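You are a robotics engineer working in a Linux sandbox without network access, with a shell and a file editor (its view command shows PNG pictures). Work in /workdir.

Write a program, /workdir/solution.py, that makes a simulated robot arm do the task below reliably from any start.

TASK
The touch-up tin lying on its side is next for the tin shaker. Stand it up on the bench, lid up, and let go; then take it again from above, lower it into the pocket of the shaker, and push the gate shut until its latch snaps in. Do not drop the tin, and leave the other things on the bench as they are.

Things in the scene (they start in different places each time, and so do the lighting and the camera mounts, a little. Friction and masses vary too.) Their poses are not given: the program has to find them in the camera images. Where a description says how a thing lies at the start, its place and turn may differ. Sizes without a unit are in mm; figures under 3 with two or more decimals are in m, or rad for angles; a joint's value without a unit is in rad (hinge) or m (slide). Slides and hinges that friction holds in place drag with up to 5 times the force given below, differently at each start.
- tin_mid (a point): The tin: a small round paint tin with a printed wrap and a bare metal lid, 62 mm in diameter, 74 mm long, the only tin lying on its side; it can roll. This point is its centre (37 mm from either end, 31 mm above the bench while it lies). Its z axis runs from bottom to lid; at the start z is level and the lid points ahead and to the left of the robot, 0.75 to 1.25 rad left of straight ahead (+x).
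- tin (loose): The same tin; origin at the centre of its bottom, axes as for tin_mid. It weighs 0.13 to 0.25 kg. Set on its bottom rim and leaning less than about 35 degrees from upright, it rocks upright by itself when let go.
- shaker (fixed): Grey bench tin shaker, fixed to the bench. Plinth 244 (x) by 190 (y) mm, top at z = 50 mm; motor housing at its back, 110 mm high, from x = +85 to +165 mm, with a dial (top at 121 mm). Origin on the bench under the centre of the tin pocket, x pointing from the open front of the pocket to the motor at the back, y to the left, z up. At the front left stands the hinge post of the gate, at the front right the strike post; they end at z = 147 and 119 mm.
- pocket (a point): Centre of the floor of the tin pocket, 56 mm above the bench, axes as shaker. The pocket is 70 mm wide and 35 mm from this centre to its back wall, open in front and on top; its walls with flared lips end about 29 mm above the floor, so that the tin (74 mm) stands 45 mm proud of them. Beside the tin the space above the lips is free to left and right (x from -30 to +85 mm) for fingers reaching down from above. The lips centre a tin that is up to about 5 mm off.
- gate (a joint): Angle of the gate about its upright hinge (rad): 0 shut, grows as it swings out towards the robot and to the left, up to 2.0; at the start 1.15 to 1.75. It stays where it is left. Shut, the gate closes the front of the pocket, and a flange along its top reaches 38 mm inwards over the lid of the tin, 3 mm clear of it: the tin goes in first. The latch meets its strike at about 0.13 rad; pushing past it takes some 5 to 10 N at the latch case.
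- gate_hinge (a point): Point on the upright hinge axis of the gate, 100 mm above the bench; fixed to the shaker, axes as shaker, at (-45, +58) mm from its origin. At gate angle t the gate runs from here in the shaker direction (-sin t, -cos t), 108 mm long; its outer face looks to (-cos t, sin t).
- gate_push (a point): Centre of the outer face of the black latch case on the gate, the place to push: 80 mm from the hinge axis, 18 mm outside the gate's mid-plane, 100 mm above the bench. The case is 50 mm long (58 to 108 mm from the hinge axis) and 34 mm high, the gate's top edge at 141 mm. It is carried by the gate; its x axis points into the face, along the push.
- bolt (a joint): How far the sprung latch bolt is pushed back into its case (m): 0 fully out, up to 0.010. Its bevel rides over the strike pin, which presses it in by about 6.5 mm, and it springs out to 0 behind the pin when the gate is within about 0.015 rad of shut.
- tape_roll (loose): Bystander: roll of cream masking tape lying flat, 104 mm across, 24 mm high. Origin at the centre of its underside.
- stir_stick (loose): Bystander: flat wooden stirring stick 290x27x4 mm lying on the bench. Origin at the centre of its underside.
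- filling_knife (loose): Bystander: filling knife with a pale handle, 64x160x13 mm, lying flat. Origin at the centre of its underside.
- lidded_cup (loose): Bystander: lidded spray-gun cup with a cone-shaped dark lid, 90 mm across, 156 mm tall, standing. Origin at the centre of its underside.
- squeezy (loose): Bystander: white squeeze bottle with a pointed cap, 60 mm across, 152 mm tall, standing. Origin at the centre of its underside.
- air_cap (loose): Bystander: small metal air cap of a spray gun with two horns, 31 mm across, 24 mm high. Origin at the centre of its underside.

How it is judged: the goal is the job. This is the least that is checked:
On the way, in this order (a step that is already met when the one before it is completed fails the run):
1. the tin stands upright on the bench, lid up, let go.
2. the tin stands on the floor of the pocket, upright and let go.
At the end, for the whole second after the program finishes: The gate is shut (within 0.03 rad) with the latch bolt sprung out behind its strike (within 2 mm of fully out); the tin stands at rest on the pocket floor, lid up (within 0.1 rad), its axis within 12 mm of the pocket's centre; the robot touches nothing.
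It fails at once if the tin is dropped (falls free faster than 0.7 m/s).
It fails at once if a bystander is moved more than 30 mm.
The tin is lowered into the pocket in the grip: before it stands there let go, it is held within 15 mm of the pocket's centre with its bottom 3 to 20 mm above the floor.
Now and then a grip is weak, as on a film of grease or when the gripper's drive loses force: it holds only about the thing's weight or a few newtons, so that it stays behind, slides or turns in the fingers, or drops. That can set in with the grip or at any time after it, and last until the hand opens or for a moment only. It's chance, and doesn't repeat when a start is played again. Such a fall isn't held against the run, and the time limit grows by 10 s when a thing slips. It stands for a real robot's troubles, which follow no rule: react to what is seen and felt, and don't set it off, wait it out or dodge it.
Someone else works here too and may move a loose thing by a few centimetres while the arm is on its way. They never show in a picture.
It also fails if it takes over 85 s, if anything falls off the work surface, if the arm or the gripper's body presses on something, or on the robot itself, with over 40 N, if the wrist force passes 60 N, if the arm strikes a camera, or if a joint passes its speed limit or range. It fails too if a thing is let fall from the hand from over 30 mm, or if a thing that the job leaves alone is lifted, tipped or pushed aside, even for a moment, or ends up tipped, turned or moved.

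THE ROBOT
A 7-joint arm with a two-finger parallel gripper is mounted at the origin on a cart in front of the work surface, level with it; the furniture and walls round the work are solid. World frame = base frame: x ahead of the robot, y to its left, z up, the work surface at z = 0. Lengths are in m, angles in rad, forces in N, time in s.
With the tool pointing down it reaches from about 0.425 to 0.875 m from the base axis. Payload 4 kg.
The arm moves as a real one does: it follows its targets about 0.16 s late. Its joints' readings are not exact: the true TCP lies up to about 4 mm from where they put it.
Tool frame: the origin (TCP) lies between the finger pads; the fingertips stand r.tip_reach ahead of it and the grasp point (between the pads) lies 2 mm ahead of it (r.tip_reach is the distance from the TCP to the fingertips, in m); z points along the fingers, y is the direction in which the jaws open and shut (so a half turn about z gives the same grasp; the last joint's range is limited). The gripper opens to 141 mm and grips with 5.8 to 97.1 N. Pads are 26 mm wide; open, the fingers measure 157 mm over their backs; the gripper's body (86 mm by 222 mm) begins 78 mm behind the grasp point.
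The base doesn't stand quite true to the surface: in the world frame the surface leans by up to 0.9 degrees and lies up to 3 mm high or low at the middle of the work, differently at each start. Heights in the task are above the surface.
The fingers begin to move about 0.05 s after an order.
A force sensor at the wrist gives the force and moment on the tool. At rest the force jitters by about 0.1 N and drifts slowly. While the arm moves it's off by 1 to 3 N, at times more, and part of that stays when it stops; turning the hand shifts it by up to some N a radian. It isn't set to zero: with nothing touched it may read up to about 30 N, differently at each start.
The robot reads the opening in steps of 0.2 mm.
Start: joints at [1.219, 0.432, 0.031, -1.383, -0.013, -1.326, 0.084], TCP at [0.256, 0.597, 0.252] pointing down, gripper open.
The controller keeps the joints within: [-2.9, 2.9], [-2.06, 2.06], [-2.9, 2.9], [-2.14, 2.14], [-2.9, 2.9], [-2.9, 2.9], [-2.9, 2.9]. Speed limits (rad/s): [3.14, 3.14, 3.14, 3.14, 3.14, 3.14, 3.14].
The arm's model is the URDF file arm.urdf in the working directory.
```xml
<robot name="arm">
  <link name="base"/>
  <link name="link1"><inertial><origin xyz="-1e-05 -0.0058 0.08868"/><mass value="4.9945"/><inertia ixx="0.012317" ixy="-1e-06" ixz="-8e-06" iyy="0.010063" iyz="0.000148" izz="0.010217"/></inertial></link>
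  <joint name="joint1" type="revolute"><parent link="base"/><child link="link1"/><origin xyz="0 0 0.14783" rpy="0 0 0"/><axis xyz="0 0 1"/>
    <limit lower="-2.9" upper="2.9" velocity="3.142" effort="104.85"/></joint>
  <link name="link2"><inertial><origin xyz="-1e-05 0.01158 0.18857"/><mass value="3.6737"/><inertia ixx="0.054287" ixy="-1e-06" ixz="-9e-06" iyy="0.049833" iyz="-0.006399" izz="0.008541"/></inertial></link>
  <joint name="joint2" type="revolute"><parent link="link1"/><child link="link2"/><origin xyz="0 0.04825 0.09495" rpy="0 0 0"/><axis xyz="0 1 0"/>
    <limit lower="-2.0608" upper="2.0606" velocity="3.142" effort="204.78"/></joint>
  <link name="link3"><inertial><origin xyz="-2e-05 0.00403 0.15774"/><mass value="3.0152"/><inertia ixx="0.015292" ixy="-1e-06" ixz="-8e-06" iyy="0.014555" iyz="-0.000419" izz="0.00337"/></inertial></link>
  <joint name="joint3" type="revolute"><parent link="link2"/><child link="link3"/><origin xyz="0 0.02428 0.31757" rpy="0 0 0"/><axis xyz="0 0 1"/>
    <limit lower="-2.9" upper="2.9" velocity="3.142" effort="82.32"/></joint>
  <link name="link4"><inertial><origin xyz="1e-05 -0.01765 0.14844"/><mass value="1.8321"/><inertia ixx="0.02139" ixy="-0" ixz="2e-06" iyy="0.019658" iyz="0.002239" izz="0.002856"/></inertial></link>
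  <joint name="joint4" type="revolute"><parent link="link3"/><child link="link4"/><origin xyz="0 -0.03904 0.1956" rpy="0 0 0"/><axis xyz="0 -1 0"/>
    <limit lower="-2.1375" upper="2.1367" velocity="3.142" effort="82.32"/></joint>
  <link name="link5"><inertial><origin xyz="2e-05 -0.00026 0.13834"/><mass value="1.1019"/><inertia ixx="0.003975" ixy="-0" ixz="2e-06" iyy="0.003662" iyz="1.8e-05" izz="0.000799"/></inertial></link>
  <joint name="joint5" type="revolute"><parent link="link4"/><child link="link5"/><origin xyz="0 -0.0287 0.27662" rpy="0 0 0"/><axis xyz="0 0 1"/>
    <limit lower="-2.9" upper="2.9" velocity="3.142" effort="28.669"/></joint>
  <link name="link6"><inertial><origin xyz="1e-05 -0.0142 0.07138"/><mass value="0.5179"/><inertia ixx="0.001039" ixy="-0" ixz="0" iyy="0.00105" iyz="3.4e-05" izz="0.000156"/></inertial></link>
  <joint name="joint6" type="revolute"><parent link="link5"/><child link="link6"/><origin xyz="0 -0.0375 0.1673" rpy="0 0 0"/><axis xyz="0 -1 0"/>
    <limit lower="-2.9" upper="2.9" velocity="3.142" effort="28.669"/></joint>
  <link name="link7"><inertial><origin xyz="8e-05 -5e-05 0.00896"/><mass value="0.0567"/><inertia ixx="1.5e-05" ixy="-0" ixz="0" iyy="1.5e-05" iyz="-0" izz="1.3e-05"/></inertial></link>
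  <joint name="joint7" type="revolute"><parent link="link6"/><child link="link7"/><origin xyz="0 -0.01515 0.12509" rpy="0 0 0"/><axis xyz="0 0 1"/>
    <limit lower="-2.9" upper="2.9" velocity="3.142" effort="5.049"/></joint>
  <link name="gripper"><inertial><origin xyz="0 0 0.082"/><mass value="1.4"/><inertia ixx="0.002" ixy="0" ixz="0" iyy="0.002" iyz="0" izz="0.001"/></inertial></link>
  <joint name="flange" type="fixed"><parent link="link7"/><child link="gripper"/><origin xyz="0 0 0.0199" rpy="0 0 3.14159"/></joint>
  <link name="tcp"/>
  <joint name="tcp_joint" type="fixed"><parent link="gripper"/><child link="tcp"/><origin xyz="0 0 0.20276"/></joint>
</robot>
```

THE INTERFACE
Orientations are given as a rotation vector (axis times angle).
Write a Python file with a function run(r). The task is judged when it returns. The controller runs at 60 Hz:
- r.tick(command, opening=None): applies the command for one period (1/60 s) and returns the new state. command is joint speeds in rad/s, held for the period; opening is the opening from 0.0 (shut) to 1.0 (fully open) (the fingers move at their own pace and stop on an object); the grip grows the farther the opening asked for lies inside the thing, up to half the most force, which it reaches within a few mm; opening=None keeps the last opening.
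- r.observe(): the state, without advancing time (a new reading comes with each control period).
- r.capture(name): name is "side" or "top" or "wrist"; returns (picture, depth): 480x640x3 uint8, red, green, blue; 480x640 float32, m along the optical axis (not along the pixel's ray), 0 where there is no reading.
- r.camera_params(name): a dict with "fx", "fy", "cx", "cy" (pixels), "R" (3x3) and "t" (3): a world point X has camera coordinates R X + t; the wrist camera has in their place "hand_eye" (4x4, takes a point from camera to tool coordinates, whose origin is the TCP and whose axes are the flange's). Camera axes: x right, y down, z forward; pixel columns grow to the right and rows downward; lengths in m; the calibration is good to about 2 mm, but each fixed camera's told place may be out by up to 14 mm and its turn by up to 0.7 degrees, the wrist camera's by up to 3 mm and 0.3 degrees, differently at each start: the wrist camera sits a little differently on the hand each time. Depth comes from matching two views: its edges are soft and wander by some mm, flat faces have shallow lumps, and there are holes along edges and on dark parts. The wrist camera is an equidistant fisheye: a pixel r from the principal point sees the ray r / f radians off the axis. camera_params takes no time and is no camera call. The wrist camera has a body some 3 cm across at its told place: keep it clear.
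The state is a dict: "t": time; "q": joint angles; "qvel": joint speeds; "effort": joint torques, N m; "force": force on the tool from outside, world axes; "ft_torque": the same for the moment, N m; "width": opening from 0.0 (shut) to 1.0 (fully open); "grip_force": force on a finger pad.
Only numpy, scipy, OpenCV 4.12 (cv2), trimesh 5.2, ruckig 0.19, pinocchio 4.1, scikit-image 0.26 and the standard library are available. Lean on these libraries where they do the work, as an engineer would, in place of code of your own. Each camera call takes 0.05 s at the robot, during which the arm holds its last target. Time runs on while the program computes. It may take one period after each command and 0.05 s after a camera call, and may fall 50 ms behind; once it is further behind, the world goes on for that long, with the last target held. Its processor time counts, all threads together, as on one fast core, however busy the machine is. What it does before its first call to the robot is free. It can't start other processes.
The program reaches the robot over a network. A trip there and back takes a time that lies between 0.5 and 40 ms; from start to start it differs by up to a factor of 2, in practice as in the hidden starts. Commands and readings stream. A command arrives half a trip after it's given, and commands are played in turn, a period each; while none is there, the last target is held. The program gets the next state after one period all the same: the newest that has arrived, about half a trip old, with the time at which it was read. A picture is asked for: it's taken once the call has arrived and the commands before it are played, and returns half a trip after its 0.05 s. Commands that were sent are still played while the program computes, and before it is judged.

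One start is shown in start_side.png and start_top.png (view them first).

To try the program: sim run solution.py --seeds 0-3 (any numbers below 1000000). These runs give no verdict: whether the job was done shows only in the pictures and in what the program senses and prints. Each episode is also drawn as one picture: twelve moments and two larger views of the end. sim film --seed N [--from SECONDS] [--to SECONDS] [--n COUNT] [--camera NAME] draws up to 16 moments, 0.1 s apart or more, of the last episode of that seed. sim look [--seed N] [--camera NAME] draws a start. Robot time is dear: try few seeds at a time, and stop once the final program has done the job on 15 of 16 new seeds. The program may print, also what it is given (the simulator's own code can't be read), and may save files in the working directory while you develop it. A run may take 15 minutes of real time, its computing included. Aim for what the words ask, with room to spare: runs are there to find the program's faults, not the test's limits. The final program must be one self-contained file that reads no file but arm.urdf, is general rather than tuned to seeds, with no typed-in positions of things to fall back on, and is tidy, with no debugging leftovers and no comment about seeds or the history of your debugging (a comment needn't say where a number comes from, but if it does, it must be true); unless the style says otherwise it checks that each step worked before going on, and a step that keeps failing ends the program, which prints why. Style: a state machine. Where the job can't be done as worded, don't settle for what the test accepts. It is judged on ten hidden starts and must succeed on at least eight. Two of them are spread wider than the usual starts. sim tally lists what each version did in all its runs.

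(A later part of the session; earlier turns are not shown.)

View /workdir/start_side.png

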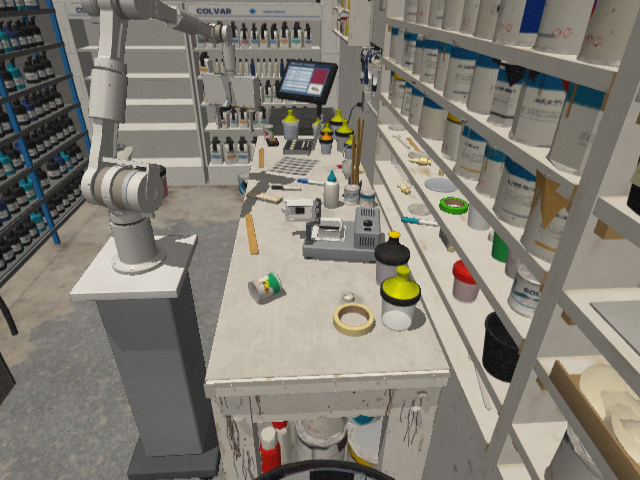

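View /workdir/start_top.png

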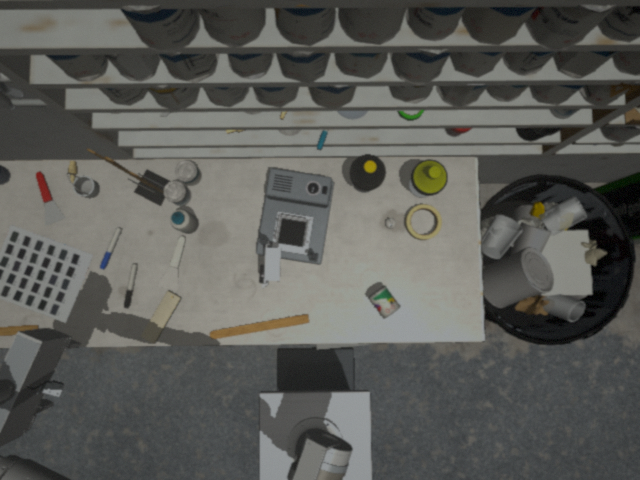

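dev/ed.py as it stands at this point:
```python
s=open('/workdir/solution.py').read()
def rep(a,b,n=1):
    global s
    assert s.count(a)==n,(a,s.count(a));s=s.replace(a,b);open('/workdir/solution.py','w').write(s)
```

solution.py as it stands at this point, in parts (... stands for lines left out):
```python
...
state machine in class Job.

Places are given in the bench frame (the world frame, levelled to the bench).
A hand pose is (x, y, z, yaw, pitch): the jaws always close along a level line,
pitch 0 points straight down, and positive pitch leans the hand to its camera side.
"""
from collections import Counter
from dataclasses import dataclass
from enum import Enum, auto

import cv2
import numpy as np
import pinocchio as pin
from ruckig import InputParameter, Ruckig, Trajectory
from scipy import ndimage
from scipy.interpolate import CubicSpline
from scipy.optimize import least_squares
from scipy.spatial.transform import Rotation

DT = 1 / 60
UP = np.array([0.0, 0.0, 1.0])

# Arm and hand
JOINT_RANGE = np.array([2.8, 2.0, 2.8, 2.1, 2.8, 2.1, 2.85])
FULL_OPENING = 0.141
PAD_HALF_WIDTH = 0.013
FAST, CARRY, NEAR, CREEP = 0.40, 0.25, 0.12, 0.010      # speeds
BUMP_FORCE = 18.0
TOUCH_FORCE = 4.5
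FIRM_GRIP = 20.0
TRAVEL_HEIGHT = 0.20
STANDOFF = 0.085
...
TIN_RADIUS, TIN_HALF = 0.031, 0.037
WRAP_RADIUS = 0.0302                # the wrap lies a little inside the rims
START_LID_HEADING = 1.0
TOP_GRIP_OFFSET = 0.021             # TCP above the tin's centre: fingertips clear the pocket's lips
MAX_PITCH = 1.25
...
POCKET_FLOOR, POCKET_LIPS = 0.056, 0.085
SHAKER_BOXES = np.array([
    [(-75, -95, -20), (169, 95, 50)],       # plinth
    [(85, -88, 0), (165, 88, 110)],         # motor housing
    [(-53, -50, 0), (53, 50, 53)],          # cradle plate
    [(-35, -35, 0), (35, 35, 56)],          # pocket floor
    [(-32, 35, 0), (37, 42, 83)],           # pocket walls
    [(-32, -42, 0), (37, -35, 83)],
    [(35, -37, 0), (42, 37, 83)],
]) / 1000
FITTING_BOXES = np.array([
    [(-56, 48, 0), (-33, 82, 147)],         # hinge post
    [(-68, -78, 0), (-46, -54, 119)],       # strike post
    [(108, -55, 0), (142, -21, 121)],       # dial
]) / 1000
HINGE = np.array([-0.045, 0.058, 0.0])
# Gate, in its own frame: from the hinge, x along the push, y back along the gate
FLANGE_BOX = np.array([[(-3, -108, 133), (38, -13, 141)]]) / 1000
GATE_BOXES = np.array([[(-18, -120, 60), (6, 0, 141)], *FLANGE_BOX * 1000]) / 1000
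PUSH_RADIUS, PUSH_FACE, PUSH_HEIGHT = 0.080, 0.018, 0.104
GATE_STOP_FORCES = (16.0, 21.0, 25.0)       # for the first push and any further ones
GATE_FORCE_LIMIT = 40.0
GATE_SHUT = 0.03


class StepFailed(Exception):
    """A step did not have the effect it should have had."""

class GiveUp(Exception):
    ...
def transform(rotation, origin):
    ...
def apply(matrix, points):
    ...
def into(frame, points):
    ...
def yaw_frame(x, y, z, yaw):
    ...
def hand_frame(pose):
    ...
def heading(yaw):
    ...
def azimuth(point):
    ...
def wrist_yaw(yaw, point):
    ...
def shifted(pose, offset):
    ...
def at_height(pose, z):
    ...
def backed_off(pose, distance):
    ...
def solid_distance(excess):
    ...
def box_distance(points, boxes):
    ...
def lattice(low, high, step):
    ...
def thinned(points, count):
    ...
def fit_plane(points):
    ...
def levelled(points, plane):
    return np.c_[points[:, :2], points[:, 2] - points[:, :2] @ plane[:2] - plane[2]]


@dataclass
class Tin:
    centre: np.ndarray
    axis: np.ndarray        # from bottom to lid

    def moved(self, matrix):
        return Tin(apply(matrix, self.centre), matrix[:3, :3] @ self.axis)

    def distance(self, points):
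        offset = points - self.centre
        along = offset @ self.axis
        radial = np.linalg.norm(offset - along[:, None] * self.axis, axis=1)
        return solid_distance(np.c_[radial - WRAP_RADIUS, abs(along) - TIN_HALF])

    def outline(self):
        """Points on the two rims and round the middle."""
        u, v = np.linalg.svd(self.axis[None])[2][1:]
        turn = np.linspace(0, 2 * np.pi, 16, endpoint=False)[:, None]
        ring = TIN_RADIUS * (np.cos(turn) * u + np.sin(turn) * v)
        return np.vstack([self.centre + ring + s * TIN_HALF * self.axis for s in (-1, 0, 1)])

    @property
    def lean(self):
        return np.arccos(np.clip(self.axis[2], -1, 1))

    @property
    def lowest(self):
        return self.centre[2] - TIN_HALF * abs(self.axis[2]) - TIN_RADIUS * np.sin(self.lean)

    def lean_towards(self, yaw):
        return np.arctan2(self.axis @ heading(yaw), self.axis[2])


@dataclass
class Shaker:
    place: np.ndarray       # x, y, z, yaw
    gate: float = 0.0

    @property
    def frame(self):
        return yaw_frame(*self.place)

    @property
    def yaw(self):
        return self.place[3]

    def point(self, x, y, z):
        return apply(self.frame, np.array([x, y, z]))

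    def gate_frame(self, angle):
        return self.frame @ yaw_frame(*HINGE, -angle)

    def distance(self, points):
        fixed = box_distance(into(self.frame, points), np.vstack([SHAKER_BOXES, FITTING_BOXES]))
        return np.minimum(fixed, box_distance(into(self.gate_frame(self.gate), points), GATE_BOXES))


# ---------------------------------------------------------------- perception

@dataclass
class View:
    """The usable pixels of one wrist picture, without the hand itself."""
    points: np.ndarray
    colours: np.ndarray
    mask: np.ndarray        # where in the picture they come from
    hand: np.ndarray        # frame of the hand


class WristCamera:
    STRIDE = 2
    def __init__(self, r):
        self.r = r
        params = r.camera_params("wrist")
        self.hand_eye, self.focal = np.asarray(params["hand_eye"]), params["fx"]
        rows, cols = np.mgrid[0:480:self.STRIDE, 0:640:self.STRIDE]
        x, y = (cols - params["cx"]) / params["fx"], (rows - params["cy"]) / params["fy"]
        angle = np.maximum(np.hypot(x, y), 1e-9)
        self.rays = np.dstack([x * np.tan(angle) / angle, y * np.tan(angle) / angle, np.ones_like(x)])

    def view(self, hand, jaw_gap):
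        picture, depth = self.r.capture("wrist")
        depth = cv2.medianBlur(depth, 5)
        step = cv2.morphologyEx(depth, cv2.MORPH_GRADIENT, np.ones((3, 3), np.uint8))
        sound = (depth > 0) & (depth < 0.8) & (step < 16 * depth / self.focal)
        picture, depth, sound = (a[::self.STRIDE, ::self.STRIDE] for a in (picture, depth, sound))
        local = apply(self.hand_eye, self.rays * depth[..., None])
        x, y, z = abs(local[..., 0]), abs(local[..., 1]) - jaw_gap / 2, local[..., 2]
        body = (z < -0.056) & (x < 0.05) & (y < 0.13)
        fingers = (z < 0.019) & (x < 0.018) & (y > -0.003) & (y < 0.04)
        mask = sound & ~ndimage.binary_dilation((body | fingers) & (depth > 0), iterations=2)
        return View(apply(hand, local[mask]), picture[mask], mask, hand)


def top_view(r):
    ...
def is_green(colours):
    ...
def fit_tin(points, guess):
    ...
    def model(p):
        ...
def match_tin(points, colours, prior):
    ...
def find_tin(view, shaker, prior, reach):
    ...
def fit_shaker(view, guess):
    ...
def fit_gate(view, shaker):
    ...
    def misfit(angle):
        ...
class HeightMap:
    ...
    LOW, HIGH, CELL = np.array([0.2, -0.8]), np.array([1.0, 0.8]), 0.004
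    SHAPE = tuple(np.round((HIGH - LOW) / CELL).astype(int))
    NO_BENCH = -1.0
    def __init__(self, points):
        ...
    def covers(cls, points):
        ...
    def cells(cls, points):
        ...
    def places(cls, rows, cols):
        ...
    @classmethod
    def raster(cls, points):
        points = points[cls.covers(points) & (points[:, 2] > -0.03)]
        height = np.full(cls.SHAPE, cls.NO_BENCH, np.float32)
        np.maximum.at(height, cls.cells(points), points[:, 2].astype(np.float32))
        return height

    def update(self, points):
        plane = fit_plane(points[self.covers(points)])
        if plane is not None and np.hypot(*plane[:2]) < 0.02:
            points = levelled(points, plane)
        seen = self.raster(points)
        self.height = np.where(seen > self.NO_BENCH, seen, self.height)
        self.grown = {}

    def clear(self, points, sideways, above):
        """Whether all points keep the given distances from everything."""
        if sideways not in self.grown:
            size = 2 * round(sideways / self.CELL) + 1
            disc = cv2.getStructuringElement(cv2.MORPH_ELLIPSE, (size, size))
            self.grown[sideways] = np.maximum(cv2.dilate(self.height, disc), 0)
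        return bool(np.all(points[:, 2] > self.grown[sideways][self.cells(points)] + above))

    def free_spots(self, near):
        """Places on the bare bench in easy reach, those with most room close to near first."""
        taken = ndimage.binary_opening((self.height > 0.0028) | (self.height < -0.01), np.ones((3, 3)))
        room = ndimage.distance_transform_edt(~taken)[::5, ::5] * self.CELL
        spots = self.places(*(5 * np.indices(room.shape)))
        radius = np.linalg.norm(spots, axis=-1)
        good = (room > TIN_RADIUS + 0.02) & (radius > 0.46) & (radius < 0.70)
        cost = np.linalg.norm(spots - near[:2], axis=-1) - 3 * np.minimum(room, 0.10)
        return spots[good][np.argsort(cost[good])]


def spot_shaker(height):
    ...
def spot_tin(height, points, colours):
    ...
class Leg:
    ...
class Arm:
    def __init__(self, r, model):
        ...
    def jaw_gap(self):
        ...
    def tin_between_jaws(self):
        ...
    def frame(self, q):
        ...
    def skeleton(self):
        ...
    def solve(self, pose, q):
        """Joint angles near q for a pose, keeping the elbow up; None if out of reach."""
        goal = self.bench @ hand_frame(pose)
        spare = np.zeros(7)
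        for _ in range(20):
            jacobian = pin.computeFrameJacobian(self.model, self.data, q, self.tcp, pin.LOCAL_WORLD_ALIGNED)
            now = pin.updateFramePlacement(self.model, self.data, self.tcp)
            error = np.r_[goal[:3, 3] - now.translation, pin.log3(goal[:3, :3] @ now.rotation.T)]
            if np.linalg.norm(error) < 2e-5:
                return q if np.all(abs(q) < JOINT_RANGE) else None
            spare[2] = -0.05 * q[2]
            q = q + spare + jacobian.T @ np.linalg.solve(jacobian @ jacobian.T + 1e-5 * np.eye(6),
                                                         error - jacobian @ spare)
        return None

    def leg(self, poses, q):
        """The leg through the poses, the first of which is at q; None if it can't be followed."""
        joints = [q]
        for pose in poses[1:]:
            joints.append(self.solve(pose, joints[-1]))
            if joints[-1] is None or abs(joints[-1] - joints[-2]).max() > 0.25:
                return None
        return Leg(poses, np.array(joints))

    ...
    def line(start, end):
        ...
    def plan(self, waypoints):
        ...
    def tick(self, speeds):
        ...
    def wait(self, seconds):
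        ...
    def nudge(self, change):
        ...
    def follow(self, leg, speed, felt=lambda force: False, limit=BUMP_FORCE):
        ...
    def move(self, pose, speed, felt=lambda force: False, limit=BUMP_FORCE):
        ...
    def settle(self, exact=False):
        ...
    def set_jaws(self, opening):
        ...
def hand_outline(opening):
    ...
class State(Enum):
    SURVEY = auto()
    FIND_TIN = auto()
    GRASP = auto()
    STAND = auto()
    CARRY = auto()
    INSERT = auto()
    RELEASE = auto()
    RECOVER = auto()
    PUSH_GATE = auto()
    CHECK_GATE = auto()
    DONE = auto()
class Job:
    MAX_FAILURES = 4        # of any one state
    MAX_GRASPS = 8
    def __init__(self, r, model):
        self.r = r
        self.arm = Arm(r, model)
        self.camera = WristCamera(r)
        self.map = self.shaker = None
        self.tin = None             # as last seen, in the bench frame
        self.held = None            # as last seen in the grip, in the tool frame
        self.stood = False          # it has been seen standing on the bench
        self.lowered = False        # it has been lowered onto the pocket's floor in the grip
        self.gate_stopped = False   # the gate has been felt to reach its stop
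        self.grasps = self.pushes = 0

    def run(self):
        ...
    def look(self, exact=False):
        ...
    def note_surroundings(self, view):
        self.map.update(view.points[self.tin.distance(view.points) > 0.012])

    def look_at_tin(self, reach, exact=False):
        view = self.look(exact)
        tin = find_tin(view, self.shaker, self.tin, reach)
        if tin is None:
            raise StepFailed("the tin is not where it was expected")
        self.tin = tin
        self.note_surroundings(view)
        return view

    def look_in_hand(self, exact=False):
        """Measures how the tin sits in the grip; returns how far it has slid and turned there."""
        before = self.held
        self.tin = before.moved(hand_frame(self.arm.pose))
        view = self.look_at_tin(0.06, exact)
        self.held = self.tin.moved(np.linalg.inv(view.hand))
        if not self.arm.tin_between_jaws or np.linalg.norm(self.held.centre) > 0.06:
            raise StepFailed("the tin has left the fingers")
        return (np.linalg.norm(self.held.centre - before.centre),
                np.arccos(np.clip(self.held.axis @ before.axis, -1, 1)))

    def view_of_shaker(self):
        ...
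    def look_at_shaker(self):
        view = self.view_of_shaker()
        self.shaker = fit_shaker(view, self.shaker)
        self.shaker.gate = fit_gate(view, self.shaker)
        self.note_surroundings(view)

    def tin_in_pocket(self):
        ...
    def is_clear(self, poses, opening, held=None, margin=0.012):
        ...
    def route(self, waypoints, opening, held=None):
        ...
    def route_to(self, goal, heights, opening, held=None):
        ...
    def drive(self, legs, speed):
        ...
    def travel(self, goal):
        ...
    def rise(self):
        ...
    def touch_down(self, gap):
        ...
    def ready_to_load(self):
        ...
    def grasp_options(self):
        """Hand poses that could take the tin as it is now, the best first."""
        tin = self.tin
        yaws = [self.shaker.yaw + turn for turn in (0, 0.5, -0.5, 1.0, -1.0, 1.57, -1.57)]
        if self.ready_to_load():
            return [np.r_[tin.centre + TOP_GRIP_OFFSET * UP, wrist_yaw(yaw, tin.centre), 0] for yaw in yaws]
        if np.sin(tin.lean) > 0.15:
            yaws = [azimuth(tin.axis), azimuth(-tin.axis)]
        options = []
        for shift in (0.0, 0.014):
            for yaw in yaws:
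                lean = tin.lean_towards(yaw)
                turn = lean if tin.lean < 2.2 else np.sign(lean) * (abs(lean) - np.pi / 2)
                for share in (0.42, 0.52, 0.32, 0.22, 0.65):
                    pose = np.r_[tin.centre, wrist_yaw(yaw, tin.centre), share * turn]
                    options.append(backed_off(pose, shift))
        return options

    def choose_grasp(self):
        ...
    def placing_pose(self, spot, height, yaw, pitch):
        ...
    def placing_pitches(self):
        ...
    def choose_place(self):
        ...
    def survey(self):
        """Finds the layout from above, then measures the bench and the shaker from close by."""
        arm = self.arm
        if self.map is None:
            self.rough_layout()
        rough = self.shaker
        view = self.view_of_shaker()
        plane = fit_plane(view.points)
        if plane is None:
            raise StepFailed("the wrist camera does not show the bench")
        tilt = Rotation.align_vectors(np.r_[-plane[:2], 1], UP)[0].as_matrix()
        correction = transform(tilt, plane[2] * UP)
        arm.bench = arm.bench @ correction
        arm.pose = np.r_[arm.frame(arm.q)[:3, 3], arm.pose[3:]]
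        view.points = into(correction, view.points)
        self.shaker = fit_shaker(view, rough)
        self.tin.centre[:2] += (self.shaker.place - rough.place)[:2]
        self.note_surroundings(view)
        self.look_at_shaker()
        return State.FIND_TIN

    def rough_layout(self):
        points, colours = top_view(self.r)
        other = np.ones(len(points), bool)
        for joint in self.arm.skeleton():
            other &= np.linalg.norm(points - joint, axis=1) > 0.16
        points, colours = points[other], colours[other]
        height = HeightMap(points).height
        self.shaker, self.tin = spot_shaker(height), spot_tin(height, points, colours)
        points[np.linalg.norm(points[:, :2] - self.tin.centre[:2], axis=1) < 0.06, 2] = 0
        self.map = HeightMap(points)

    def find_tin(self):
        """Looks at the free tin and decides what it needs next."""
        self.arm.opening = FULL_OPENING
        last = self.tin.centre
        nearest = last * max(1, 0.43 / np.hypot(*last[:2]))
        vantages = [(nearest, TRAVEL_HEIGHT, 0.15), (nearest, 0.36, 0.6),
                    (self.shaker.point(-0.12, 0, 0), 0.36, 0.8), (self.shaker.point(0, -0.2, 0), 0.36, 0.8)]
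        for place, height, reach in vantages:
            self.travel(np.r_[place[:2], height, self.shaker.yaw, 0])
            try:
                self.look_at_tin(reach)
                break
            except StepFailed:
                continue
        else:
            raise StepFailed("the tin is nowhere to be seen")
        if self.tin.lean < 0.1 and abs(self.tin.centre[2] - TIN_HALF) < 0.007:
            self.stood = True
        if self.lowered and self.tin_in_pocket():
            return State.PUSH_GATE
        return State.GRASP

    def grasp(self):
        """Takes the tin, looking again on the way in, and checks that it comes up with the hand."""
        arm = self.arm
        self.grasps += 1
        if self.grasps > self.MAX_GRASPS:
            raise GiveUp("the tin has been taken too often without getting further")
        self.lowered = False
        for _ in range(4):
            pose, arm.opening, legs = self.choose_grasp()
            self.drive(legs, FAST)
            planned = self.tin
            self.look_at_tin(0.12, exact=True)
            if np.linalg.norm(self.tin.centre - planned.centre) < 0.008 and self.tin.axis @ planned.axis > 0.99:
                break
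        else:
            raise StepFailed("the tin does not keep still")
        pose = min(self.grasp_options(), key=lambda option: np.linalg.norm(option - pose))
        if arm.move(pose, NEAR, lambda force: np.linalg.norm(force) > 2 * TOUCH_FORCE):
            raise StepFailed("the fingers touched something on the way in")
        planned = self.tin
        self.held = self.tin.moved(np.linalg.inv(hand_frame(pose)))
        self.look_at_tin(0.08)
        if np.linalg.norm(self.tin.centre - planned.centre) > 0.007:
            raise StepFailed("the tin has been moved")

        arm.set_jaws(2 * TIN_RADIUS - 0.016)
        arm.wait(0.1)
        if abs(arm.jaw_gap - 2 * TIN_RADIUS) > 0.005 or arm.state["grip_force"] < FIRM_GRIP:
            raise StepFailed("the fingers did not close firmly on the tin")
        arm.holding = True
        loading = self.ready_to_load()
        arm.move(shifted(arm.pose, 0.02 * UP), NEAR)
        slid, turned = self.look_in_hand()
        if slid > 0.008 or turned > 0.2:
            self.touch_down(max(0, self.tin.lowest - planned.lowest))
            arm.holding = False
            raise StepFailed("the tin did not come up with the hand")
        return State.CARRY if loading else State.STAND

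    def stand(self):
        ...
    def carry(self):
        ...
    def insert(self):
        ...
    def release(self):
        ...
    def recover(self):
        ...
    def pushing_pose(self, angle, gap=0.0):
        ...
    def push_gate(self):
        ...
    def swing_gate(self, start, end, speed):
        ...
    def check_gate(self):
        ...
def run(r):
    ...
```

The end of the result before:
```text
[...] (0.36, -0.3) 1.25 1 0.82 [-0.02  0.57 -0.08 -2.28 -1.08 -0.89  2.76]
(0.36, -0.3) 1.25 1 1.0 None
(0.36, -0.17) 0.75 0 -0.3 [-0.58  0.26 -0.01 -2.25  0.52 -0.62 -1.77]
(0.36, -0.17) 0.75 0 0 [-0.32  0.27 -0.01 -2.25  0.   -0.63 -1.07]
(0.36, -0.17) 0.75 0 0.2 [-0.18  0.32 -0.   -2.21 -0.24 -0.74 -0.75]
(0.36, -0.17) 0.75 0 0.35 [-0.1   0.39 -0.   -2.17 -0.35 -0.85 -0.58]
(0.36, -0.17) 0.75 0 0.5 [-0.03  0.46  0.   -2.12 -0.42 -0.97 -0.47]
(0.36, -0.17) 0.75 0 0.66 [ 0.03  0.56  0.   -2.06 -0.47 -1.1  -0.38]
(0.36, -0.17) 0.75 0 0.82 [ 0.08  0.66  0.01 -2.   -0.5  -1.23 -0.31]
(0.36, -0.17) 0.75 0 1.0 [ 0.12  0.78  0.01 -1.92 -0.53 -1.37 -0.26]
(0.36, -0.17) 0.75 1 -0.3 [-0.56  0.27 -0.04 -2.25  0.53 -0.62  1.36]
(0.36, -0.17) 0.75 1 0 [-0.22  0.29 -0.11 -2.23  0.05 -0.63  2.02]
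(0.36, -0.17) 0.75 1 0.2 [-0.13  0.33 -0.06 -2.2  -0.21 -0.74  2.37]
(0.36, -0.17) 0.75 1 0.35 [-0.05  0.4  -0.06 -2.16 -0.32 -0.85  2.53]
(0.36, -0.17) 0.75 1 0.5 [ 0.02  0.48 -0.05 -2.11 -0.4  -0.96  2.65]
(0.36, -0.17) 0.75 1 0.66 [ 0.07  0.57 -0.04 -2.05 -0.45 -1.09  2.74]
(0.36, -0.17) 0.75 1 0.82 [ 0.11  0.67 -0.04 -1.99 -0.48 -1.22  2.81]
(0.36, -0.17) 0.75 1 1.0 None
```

```bash
cd /workdir; cat > dev/t4.py <<'E'
exec(open('dev/t3.py').read().split('for c,hd')[0])
def sw(pose,q,q3):
    goal=hand_frame(pose)
    for t in np.r_[np.linspace(q[2],q3,30),[q3]*5]:
      q=q.copy();q[2]=t
      for _ in range(3):
        J=pin.computeFrameJacobian(a.model,a.data,q,a.tcp,pin.LOCAL_WORLD_ALIGNED);now=pin.updateFramePlacement(a.model,a.data,a.tcp)
        e=np.r_[goal[:3,3]-now.translation,pin.log3(goal[:3,:3]@now.rotation.T)];J[:,2]=0
        q=q+J.T@np.linalg.solve(J@J.T+1e-5*np.eye(6),e)
    a.frame(q);return q,np.linalg.norm(e).round(3),a.data.oMi[4].translation.copy()
for c,hd in(((.379,-.222),1.095),((.36,-.17),1.25),((.36,-.3),1.25)):
    for p in(0,.66):
        pose=np.r_[c,.031,hd,p];l=a.plan([backed_off(pose,.085),pose])
        for q3 in(-1.5,-1.2,-.8,-.4,0,.4,.8,1.2,1.5):print(c,p,*sw(pose,l[-1].joints[-1],q3))
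E
python dev/t4.py
```

```text
(0.379, -0.222) 0 [ 0.33  1.29 -1.5  -1.92  1.33 -1.41 -2.66] 0.0 [0.43 0.22 0.42]
(0.379, -0.222) 0 [ 0.33  0.95 -1.2  -1.94  1.05 -1.07 -2.44] 0.0 [0.36 0.18 0.57]
(0.379, -0.222) 0 [ 0.18  0.61 -0.8  -1.99  0.62 -0.79 -2.08] 0.0 [0.26 0.09 0.68]
(0.379, -0.222) 0 [-0.09  0.43 -0.4  -2.07  0.26 -0.69 -1.75] 0.0 [0.2  0.02 0.72]
(0.379, -0.222) 0 [-0.42  0.33  0.   -2.15 -0.   -0.66 -1.52] 0.0 [ 0.16 -0.04  0.73]
(0.379, -0.222) 0 [-0.76  0.28  0.4  -2.23 -0.17 -0.66 -1.33] 0.0 [ 0.14 -0.08  0.73]
(0.379, -0.222) 0 [-1.09  0.27  0.8  -2.3  -0.31 -0.68 -1.17] 0.0 [ 0.11 -0.12  0.73]
(0.379, -0.222) 0 [-1.41  0.31  1.2  -2.36 -0.44 -0.72 -0.98] 0.0 [ 0.09 -0.18  0.72]
(0.379, -0.222) 0 [-1.61  0.42  1.5  -2.39 -0.59 -0.81 -0.78] 0.0 [ 0.06 -0.25  0.7 ]
(0.379, -0.222) 0.66 [ 0.73  1.58 -1.5  -1.88  1.04 -1.12 -2.1 ] 0.0 [0.34 0.39 0.28]
(0.379, -0.222) 0.66 [ 0.74  1.25 -1.2  -1.92  0.64 -0.86 -1.75] 0.0 [0.31 0.36 0.44]
(0.379, -0.222) 0.66 [ 0.61  0.87 -0.8  -2.01 -0.03 -0.74 -1.14] 0.0 [0.28 0.25 0.6 ]
(0.379, -0.222) 0.66 [ 0.33  0.63 -0.4  -2.1  -0.5  -0.82 -0.72] 0.0 [0.26 0.13 0.67]
(0.379, -0.222) 0.66 [ 0.    0.51  0.   -2.18 -0.74 -0.94 -0.5 ] 0.0 [0.25 0.03 0.69]
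(0.379, -0.222) 0.66 [-0.33  0.47  0.4  -2.25 -0.87 -1.07 -0.36] 0.0 [ 0.25 -0.05  0.69]
(0.379, -0.222) 0.66 [-0.65  0.5   0.8  -2.3  -0.95 -1.21 -0.24] 0.0 [ 0.24 -0.13  0.68]
(0.379, -0.222) 0.66 [-0.93  0.63  1.2  -2.35 -1.   -1.42 -0.11] 0.0 [ 0.24 -0.23  0.64]
(0.379, -0.222) 0.66 [-1.09  0.84  1.5  -2.37 -1.05 -1.69  0.01] 0.0 [ 0.25 -0.33  0.55]
(0.36, -0.17) 0 [ 0.46  1.26 -1.5  -2.01  1.32 -1.38 -2.77] 0.0 [0.4  0.27 0.44]
(0.36, -0.17) 0 [ 0.47  0.89 -1.2  -2.03  1.03 -1.01 -2.52] 0.0 [0.31 0.22 0.59]
(0.36, -0.17) 0 [ 0.31  0.55 -0.8  -2.09  0.59 -0.74 -2.12] 0.0 [0.22 0.12 0.7 ]
(0.36, -0.17) 0 [ 0.02  0.36 -0.4  -2.17  0.23 -0.65 -1.79] 0.0 [0.17 0.04 0.73]
(0.36, -0.17) 0 [-0.32  0.27  0.   -2.25  0.   -0.63 -1.57] 0.0 [ 0.14 -0.01  0.74]
(0.36, -0.17) 0 [-0.67  0.21  0.4  -2.32 -0.14 -0.63 -1.41] 0.0 [ 0.12 -0.05  0.74]
(0.36, -0.17) 0 [-1.01  0.19  0.8  -2.39 -0.24 -0.63 -1.28] 0.0 [ 0.11 -0.08  0.74]
(0.36, -0.17) 0 [-1.33  0.21  1.2  -2.44 -0.32 -0.65 -1.13] 0.0 [ 0.09 -0.12  0.74]
(0.36, -0.17) 0 [-1.55  0.27  1.5  -2.47 -0.43 -0.69 -0.97] 0.0 [ 0.07 -0.17  0.73]
(0.36, -0.17) 0.66 [ 0.91  1.58 -1.5  -2.    1.08 -1.08 -2.19] 0.0 [0.26 0.45 0.28]
(0.36, -0.17) 0.66 [ 0.93  1.22 -1.2  -2.04  0.66 -0.79 -1.8 ] 0.0 [0.23 0.41 0.45]
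(0.36, -0.17) 0.66 [ 0.79  0.81 -0.8  -2.14 -0.08 -0.67 -1.09] 0.0 [0.22 0.28 0.62]
(0.36, -0.17) 0.66 [ 0.49  0.57 -0.4  -2.23 -0.56 -0.77 -0.65] 0.0 [0.21 0.16 0.68]
(0.36, -0.17) 0.66 [ 0.15  0.46  0.   -2.3  -0.78 -0.89 -0.44] 0.0 [0.22 0.07 0.7 ]
(0.36, -0.17) 0.66 [-0.19  0.42  0.4  -2.37 -0.89 -1.01 -0.32] 0.0 [ 0.22 -0.01  0.71]
(0.36, -0.17) 0.66 [-0.51  0.44  0.8  -2.42 -0.94 -1.14 -0.21] 0.0 [ 0.23 -0.08  0.7 ]
(0.36, -0.17) 0.66 [-0.8   0.54  1.2  -2.46 -0.97 -1.32 -0.09] 0.0 [ 0.25 -0.17  0.66]
(0.36, -0.17) 0.66 [-0.97  0.73  1.5  -2.48 -0.99 -1.56  0.02] 0.0 [ 0.27 -0.27  0.6 ]
(0.36, -0.3) 0 [ 0.13  1.31 -1.5  -1.85  1.34 -1.43 -2.94] 0.0 [0.47 0.13 0.41]
(0.36, -0.3) 0 [ 0.13  0.99 -1.2  -1.87  1.06 -1.1  -2.75] 0.0 [0.4  0.11 0.56]
(0.36, -0.3) 0 [-0.01  0.66 -0.8  -1.92  0.64 -0.83 -2.41] 0.0 [0.29 0.04 0.67]
(0.36, -0.3) 0 [-0.27  0.47 -0.4  -2.    0.27 -0.72 -2.09] 0.0 [ 0.22 -0.02  0.71]
(0.36, -0.3) 0 [-0.59  0.37  0.   -2.09  0.   -0.69 -1.84] 0.0 [ 0.17 -0.08  0.72]
(0.36, -0.3) 0 [-0.93  0.32  0.4  -2.17 -0.19 -0.69 -1.64] 0.0 [ 0.13 -0.12  0.73]
(0.36, -0.3) 0 [-1.26  0.32  0.8  -2.24 -0.35 -0.71 -1.46] 0.0 [ 0.1  -0.16  0.72]
(0.36, -0.3) 0 [-1.56  0.38  1.2  -2.3  -0.51 -0.77 -1.25] 0.0 [ 0.06 -0.22  0.71]
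(0.36, -0.3) 0 [-1.75  0.51  1.5  -2.33 -0.68 -0.9  -1.05] 0.0 [ 0.02 -0.29  0.67]
(0.36, -0.3) 0.66 [ 0.6   1.56 -1.5  -1.97  1.2  -0.95 -2.47] 0.0 [0.38 0.35 0.29]
(0.36, -0.3) 0.66 [ 0.62  1.22 -1.2  -2.    0.74 -0.64 -2.09] 0.0 [0.35 0.32 0.45]
(0.36, -0.3) 0.66 [ 0.48  0.82 -0.8  -2.13 -0.21 -0.5  -1.23] 0.0 [0.3  0.21 0.61]
(0.36, -0.3) 0.66 [ 0.17  0.58 -0.4  -2.23 -0.79 -0.64 -0.72] 0.0 [0.26 0.08 0.68]
(0.36, -0.3) 0.66 [-0.17  0.47  0.   -2.29 -1.01 -0.8  -0.54] 0.0 [ 0.23 -0.01  0.7 ]
(0.36, -0.3) 0.66 [-0.51  0.43  0.4  -2.36 -1.11 -0.94 -0.44] 0.0 [ 0.22 -0.08  0.7 ]
(0.36, -0.3) 0.66 [-0.83  0.46  0.8  -2.41 -1.16 -1.09 -0.36] 0.0 [ 0.2  -0.16  0.69]
(0.36, -0.3) 0.66 [-1.11  0.57  1.2  -2.45 -1.19 -1.31 -0.28] 0.0 [ 0.19 -0.25  0.65]
(0.36, -0.3) 0.66 [-1.28  0.78  1.5  -2.47 -1.21 -1.59 -0.21] 0.0 [ 0.18 -0.35  0.58]
```

```bash
cd /workdir; python - <<'E'
import sys;sys.path.insert(0,'dev');from ed import rep
import ed
rep("JOINT_RANGE = np.array([2.8, 2.0, 2.8, 2.1, 2.8, 2.1, 2.85])","JOINT_RANGE = np.array([2.8, 2.0, 2.8, 2.11, 2.8, 2.1, 2.85])\nSWIVEL_ONSET, SWIVEL_RATE = 1.93, 7.0       # elbow bend at which the elbow starts to swing out")
a=ed.s.index('        """Joint angles near q for a pose');b=ed.s.index("    def leg(self, poses, q)")
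rep(ed.s[a:b],'''        """Joint angles near q for a pose; None if it is out of reach.
        The elbow stays upright, but swings out as it nears its limit, which lets the hand come closer in."""
        goal = self.bench @ hand_frame(pose)
        for _ in range(20):
            jacobian = pin.computeFrameJacobian(self.model, self.data, q, self.tcp, pin.LOCAL_WORLD_ALIGNED)
            now = pin.updateFramePlacement(self.model, self.data, self.tcp)
            bend = (-q[3] - SWIVEL_ONSET) / 0.04
            error = np.r_[goal[:3, 3] - now.translation, pin.log3(goal[:3, :3] @ now.rotation.T),
                          -q[2] - SWIVEL_RATE * 0.04 * np.logaddexp(0, bend)]
            if np.linalg.norm(error) < 2e-5:
                return q if np.all(abs(q) < JOINT_RANGE) else None
            jacobian = np.vstack([jacobian, [0, 0, 1, -SWIVEL_RATE * expit(bend), 0, 0, 0]])
            q = q + jacobian.T @ np.linalg.solve(jacobian @ jacobian.T + 1e-6 * np.eye(7), error)
        return None

''')
rep("from scipy.spatial.transform import Rotation\n","from scipy.spatial.transform import Rotation\nfrom scipy.special import expit\n")
rep("(0.42, 0.52, 0.32, 0.22, 0.65)","(0.42, 0.52, 0.32, 0.22, 0.65, 0.05, -0.2)")
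rep("(16.0, 21.0, 25.0)","(15.0, 19.0, 22.0)");rep("GATE_FORCE_LIMIT = 40.0","GATE_FORCE_LIMIT = 42.0")
# carving
rep('''    hand: np.ndarray        # frame of the hand
''','''    hand: np.ndarray        # frame of the hand
    sees_past: Callable     # tells which of some points lie in space that the picture shows empty
''')
rep("from dataclasses import dataclass\n","from collections.abc import Callable\nfrom dataclasses import dataclass\n")
rep('''        self.hand_eye, self.focal = np.asarray(params["hand_eye"]), params["fx"]
''','''        self.hand_eye, self.focal = np.asarray(params["hand_eye"]), params["fx"]
        self.middle = np.array([params["cx"], params["cy"]])
''')
rep('''        picture, depth, sound = (a[''','''        nearest = cv2.erode(depth, np.ones((5, 5), np.uint8), borderValue=0)

        def sees_past(points):
            seen = into(hand @ self.hand_eye, points)
            off_axis = np.maximum(np.linalg.norm(seen[:, :2], axis=1), 1e-9)
            pixels = self.middle + seen[:, :2] * (self.focal * np.arctan2(off_axis, seen[:, 2]) / off_axis)[:, None]
            col, row = np.clip(pixels, 0, (639, 479)).astype(int).T
            return (seen[:, 2] > 0) & (nearest[row, col] > seen[:, 2] + 0.002)

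        picture, depth, sound = (a[''')
rep("mask, hand)\n","mask, hand, sees_past)\n")
a=ed.s.index('    def update(self, points):');b=ed.s.index("    def clear(self, points")
rep(ed.s[a:b],'''    def update(self, points, sees_past):
        """Wears down what a wrist view shows to be gone, then adds the points that it shows."""
        plane = fit_plane(points[self.covers(points)])
        if plane is None or np.hypot(*plane[:2]) > 0.02:
            plane = np.zeros(3)
        rows, cols = np.nonzero((self.height > 0) & (self.height < 0.3))
        while len(rows):
            probes = np.c_[self.places(rows, cols), np.maximum(self.height[rows, cols] - 0.004, 0.001)]
            gone = sees_past(levelled(probes, -plane))
            rows, cols = rows[gone], cols[gone]
            self.height[rows, cols] = np.maximum(self.height[rows, cols] - 0.008, 0)
            left = self.height[rows, cols] > 0
            rows, cols = rows[left], cols[left]
        seen = self.raster(levelled(points, plane))
        seen[abs(seen) < 0.0028] = 0
        self.height = np.maximum(self.height, seen)
        self.grown = {}

''')
rep("(self.height > 0.0028) |","(self.height > 0) |")
rep("self.map.update(view.points[self.tin.distance(view.points) > 0.012])","self.map.update(view.points[self.tin.distance(view.points) > 0.012], view.sees_past)")
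a=ed.s.index('        arm = self.arm\n        if self.map is None:');b=ed.s.index("    def find_tin(self)")
rep(ed.s[a:b],'''        arm = self.arm
        if self.overview is None:
            self.rough_layout()
        view = self.view_of_shaker()
        plane = fit_plane(view.points)
        if plane is None:
            raise StepFailed("the wrist camera does not show the bench")
        tilt = Rotation.align_vectors(np.r_[-plane[:2], 1], UP)[0].as_matrix()
        correction = transform(tilt, plane[2] * UP)
        view.points = into(correction, view.points)
        shaker = fit_shaker(view, self.shaker)
        arm.bench = arm.bench @ correction
        arm.pose = np.r_[arm.frame(arm.q)[:3, 3], arm.pose[3:]]

        # The shaker, seen by both cameras, shows how far the top camera is out.
        error = (shaker.place - self.shaker.place)[:2]
        self.overview[:, :2] += error
        self.tin.centre[:2] += error
        self.map, self.shaker = HeightMap(self.overview), shaker
        self.look_at_shaker()
        return State.FIND_TIN

    def rough_layout(self):
        points, colours = top_view(self.r)
        other = np.ones(len(points), bool)
        for joint in self.arm.skeleton():
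            other &= np.linalg.norm(points - joint, axis=1) > 0.16
        points, colours = points[other], colours[other]
        height = HeightMap(points).height
        self.shaker, self.tin = spot_shaker(height), spot_tin(height, points, colours)
        points[np.linalg.norm(points[:, :2] - self.tin.centre[:2], axis=1) < 0.06, 2] = 0
        self.overview, self.map = points, HeightMap(points)

''')
rep("        self.map = self.shaker = None\n","        self.overview = None        # the top camera's points\n        self.map = self.shaker = None\n")
rep('''        view = self.look_at_tin(0.06, exact)
        self.held = self.tin.moved(np.linalg.inv(view.hand))
''','''        view = self.look()
        self.tin = find_tin(view, self.shaker, self.tin, 0.06) or self.tin
        self.note_surroundings(view)
        self.held = self.tin.moved(np.linalg.inv(view.hand))
''')
rep("def look_in_hand(self, exact=False):","def look_in_hand(self):")
rep('''        self.note_surroundings(view)
        return view
''','''        self.note_surroundings(view)
''')
E
cat > dev/orbit.py <<'E'
import sys,numpy as np
exec(open('/workdir/dev/rec.py').read().replace('def run(','def run0('))
def hook(S,w,j):
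    g=j.grasp
    def grasp():
        if not j.stood:return g()
        for yaw in(-2.6,-1.7,-.6,.4,1.3):
            try:j.travel(S.backed_off(np.r_[j.tin.centre,yaw,.55],.12));j.look_at_tin(.1)
            except S.StepFailed as e:print(e)
            j.rise()
        raise S.GiveUp('orbit')
    j.grasp=grasp
def run(r):run0(r,hook)
E
sim run dev/orbit.py --seeds 1
```

```text
seed 1: ran (38.75 s, 1.56 s of it while the program computed)
  peaks (forces smoothed over 0.04 s; joint_speed as a share of its limit): {'wrist_N': 10.12, 'joint_speed': 0.52}
  printed:
      0.0 s  SURVEY
              shaker [ 0.5819  0.1269  0.     -0.2   ] [ 0.5885  0.1143  0.0001 -0.2289] 0.0
              shaker [ 0.5885  0.1143  0.0001 -0.2289] [ 0.5887  0.1133 -0.     -0.2242] 0.0
      4.1 s  FIND_TIN
              [3] tin [ 0.38   -0.2202  0.0291] [0.4673 0.8841 0.0046] tool [-0.0002 -0.0039  0.1709] [ 0.2554 -0.9668 -0.0046] w 141.1 g 0
      6.5 s  GRASP
              [4] tin [ 0.378  -0.2258  0.0312] [ 0.4682  0.8836 -0.0002] tool [-0.0054  0.0016  0.0862] [ 0.7909  0.0003 -0.6119] w 141.1 g 0
              [5] tin [ 0.378  -0.2249  0.0318] [ 0.4648  0.8853 -0.0128] tool [ 0.001  -0.0005 -0.0017] [ 0.7981 -0.0074 -0.6025] w 141.1 g 0
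              [6] tin [ 0.374  -0.2272  0.0511] [ 0.4663  0.8846 -0.0085] tool [-0.0026 -0.0014  0.001 ] [ 0.7948 -0.0031 -0.6069] w 61.8 g 49
     12.6 s  STAND
              [7] tin [ 0.401  -0.2388  0.0621] [-0.0043  0.0026  1.    ] tool [-0.0028 -0.0014  0.0011] [ 0.7927 -0.0047 -0.6096] w 61.8 g 49
     18.1 s  RELEASE
     20.3 s  FIND_TIN
              [8] tin [ 0.4019 -0.2388  0.0332] [-0.0108 -0.0062  0.9999] tool [ 0.0019 -0.0021  0.1665] [-0.01    0.008  -0.9999] w 141.1 g 0
     23.6 s  GRASP
              [9] tin [ 0.4039 -0.2381  0.0336] [-0.0086 -0.0128  0.9999] tool [-0.0018 -0.0002  0.1204] [-0.509  -0.007  -0.8608] w 141.1 g 0
              [10] tin [ 0.4035 -0.2377  0.0341] [-0.0066 -0.0116  0.9999] tool [0.0006 0.0009 0.1196] [-0.5119  0.0038 -0.859 ] w 141.1 g 0
              [11] tin [ 0.4024 -0.2383  0.035 ] [ 0.0118 -0.0059  0.9999] tool [-0.0003  0.0039  0.1197] [-0.5117 -0.0037 -0.8592] w 141.1 g 0
              [12] tin [ 0.4013 -0.2401  0.0354] [0.0035 0.0059 1.    ] tool [-0.0026  0.0021  0.1213] [-0.518  -0.0038 -0.8554] w 141.1 g 0
              [13] tin [ 0.4014 -0.2417  0.0348] [0.0017 0.007  1.    ] tool [-0.0032 -0.0006  0.1231] [-0.5153  0.0012 -0.857 ] w 141.1 g 0
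    Traceback (most recent call last):
      File "<string>", line 28, in run0
      File "solution.py", line 710, in run
        state = steps[state]()
      File "/workdir/dev/orbit.py", line 11, in grasp
        raise S.GiveUp('orbit')
    S.GiveUp: orbit
    
    /workdir/dev/r_222505456.pkl
seed 1 drawn, picture: /workdir/pics/film_10_1.png
1 run
```

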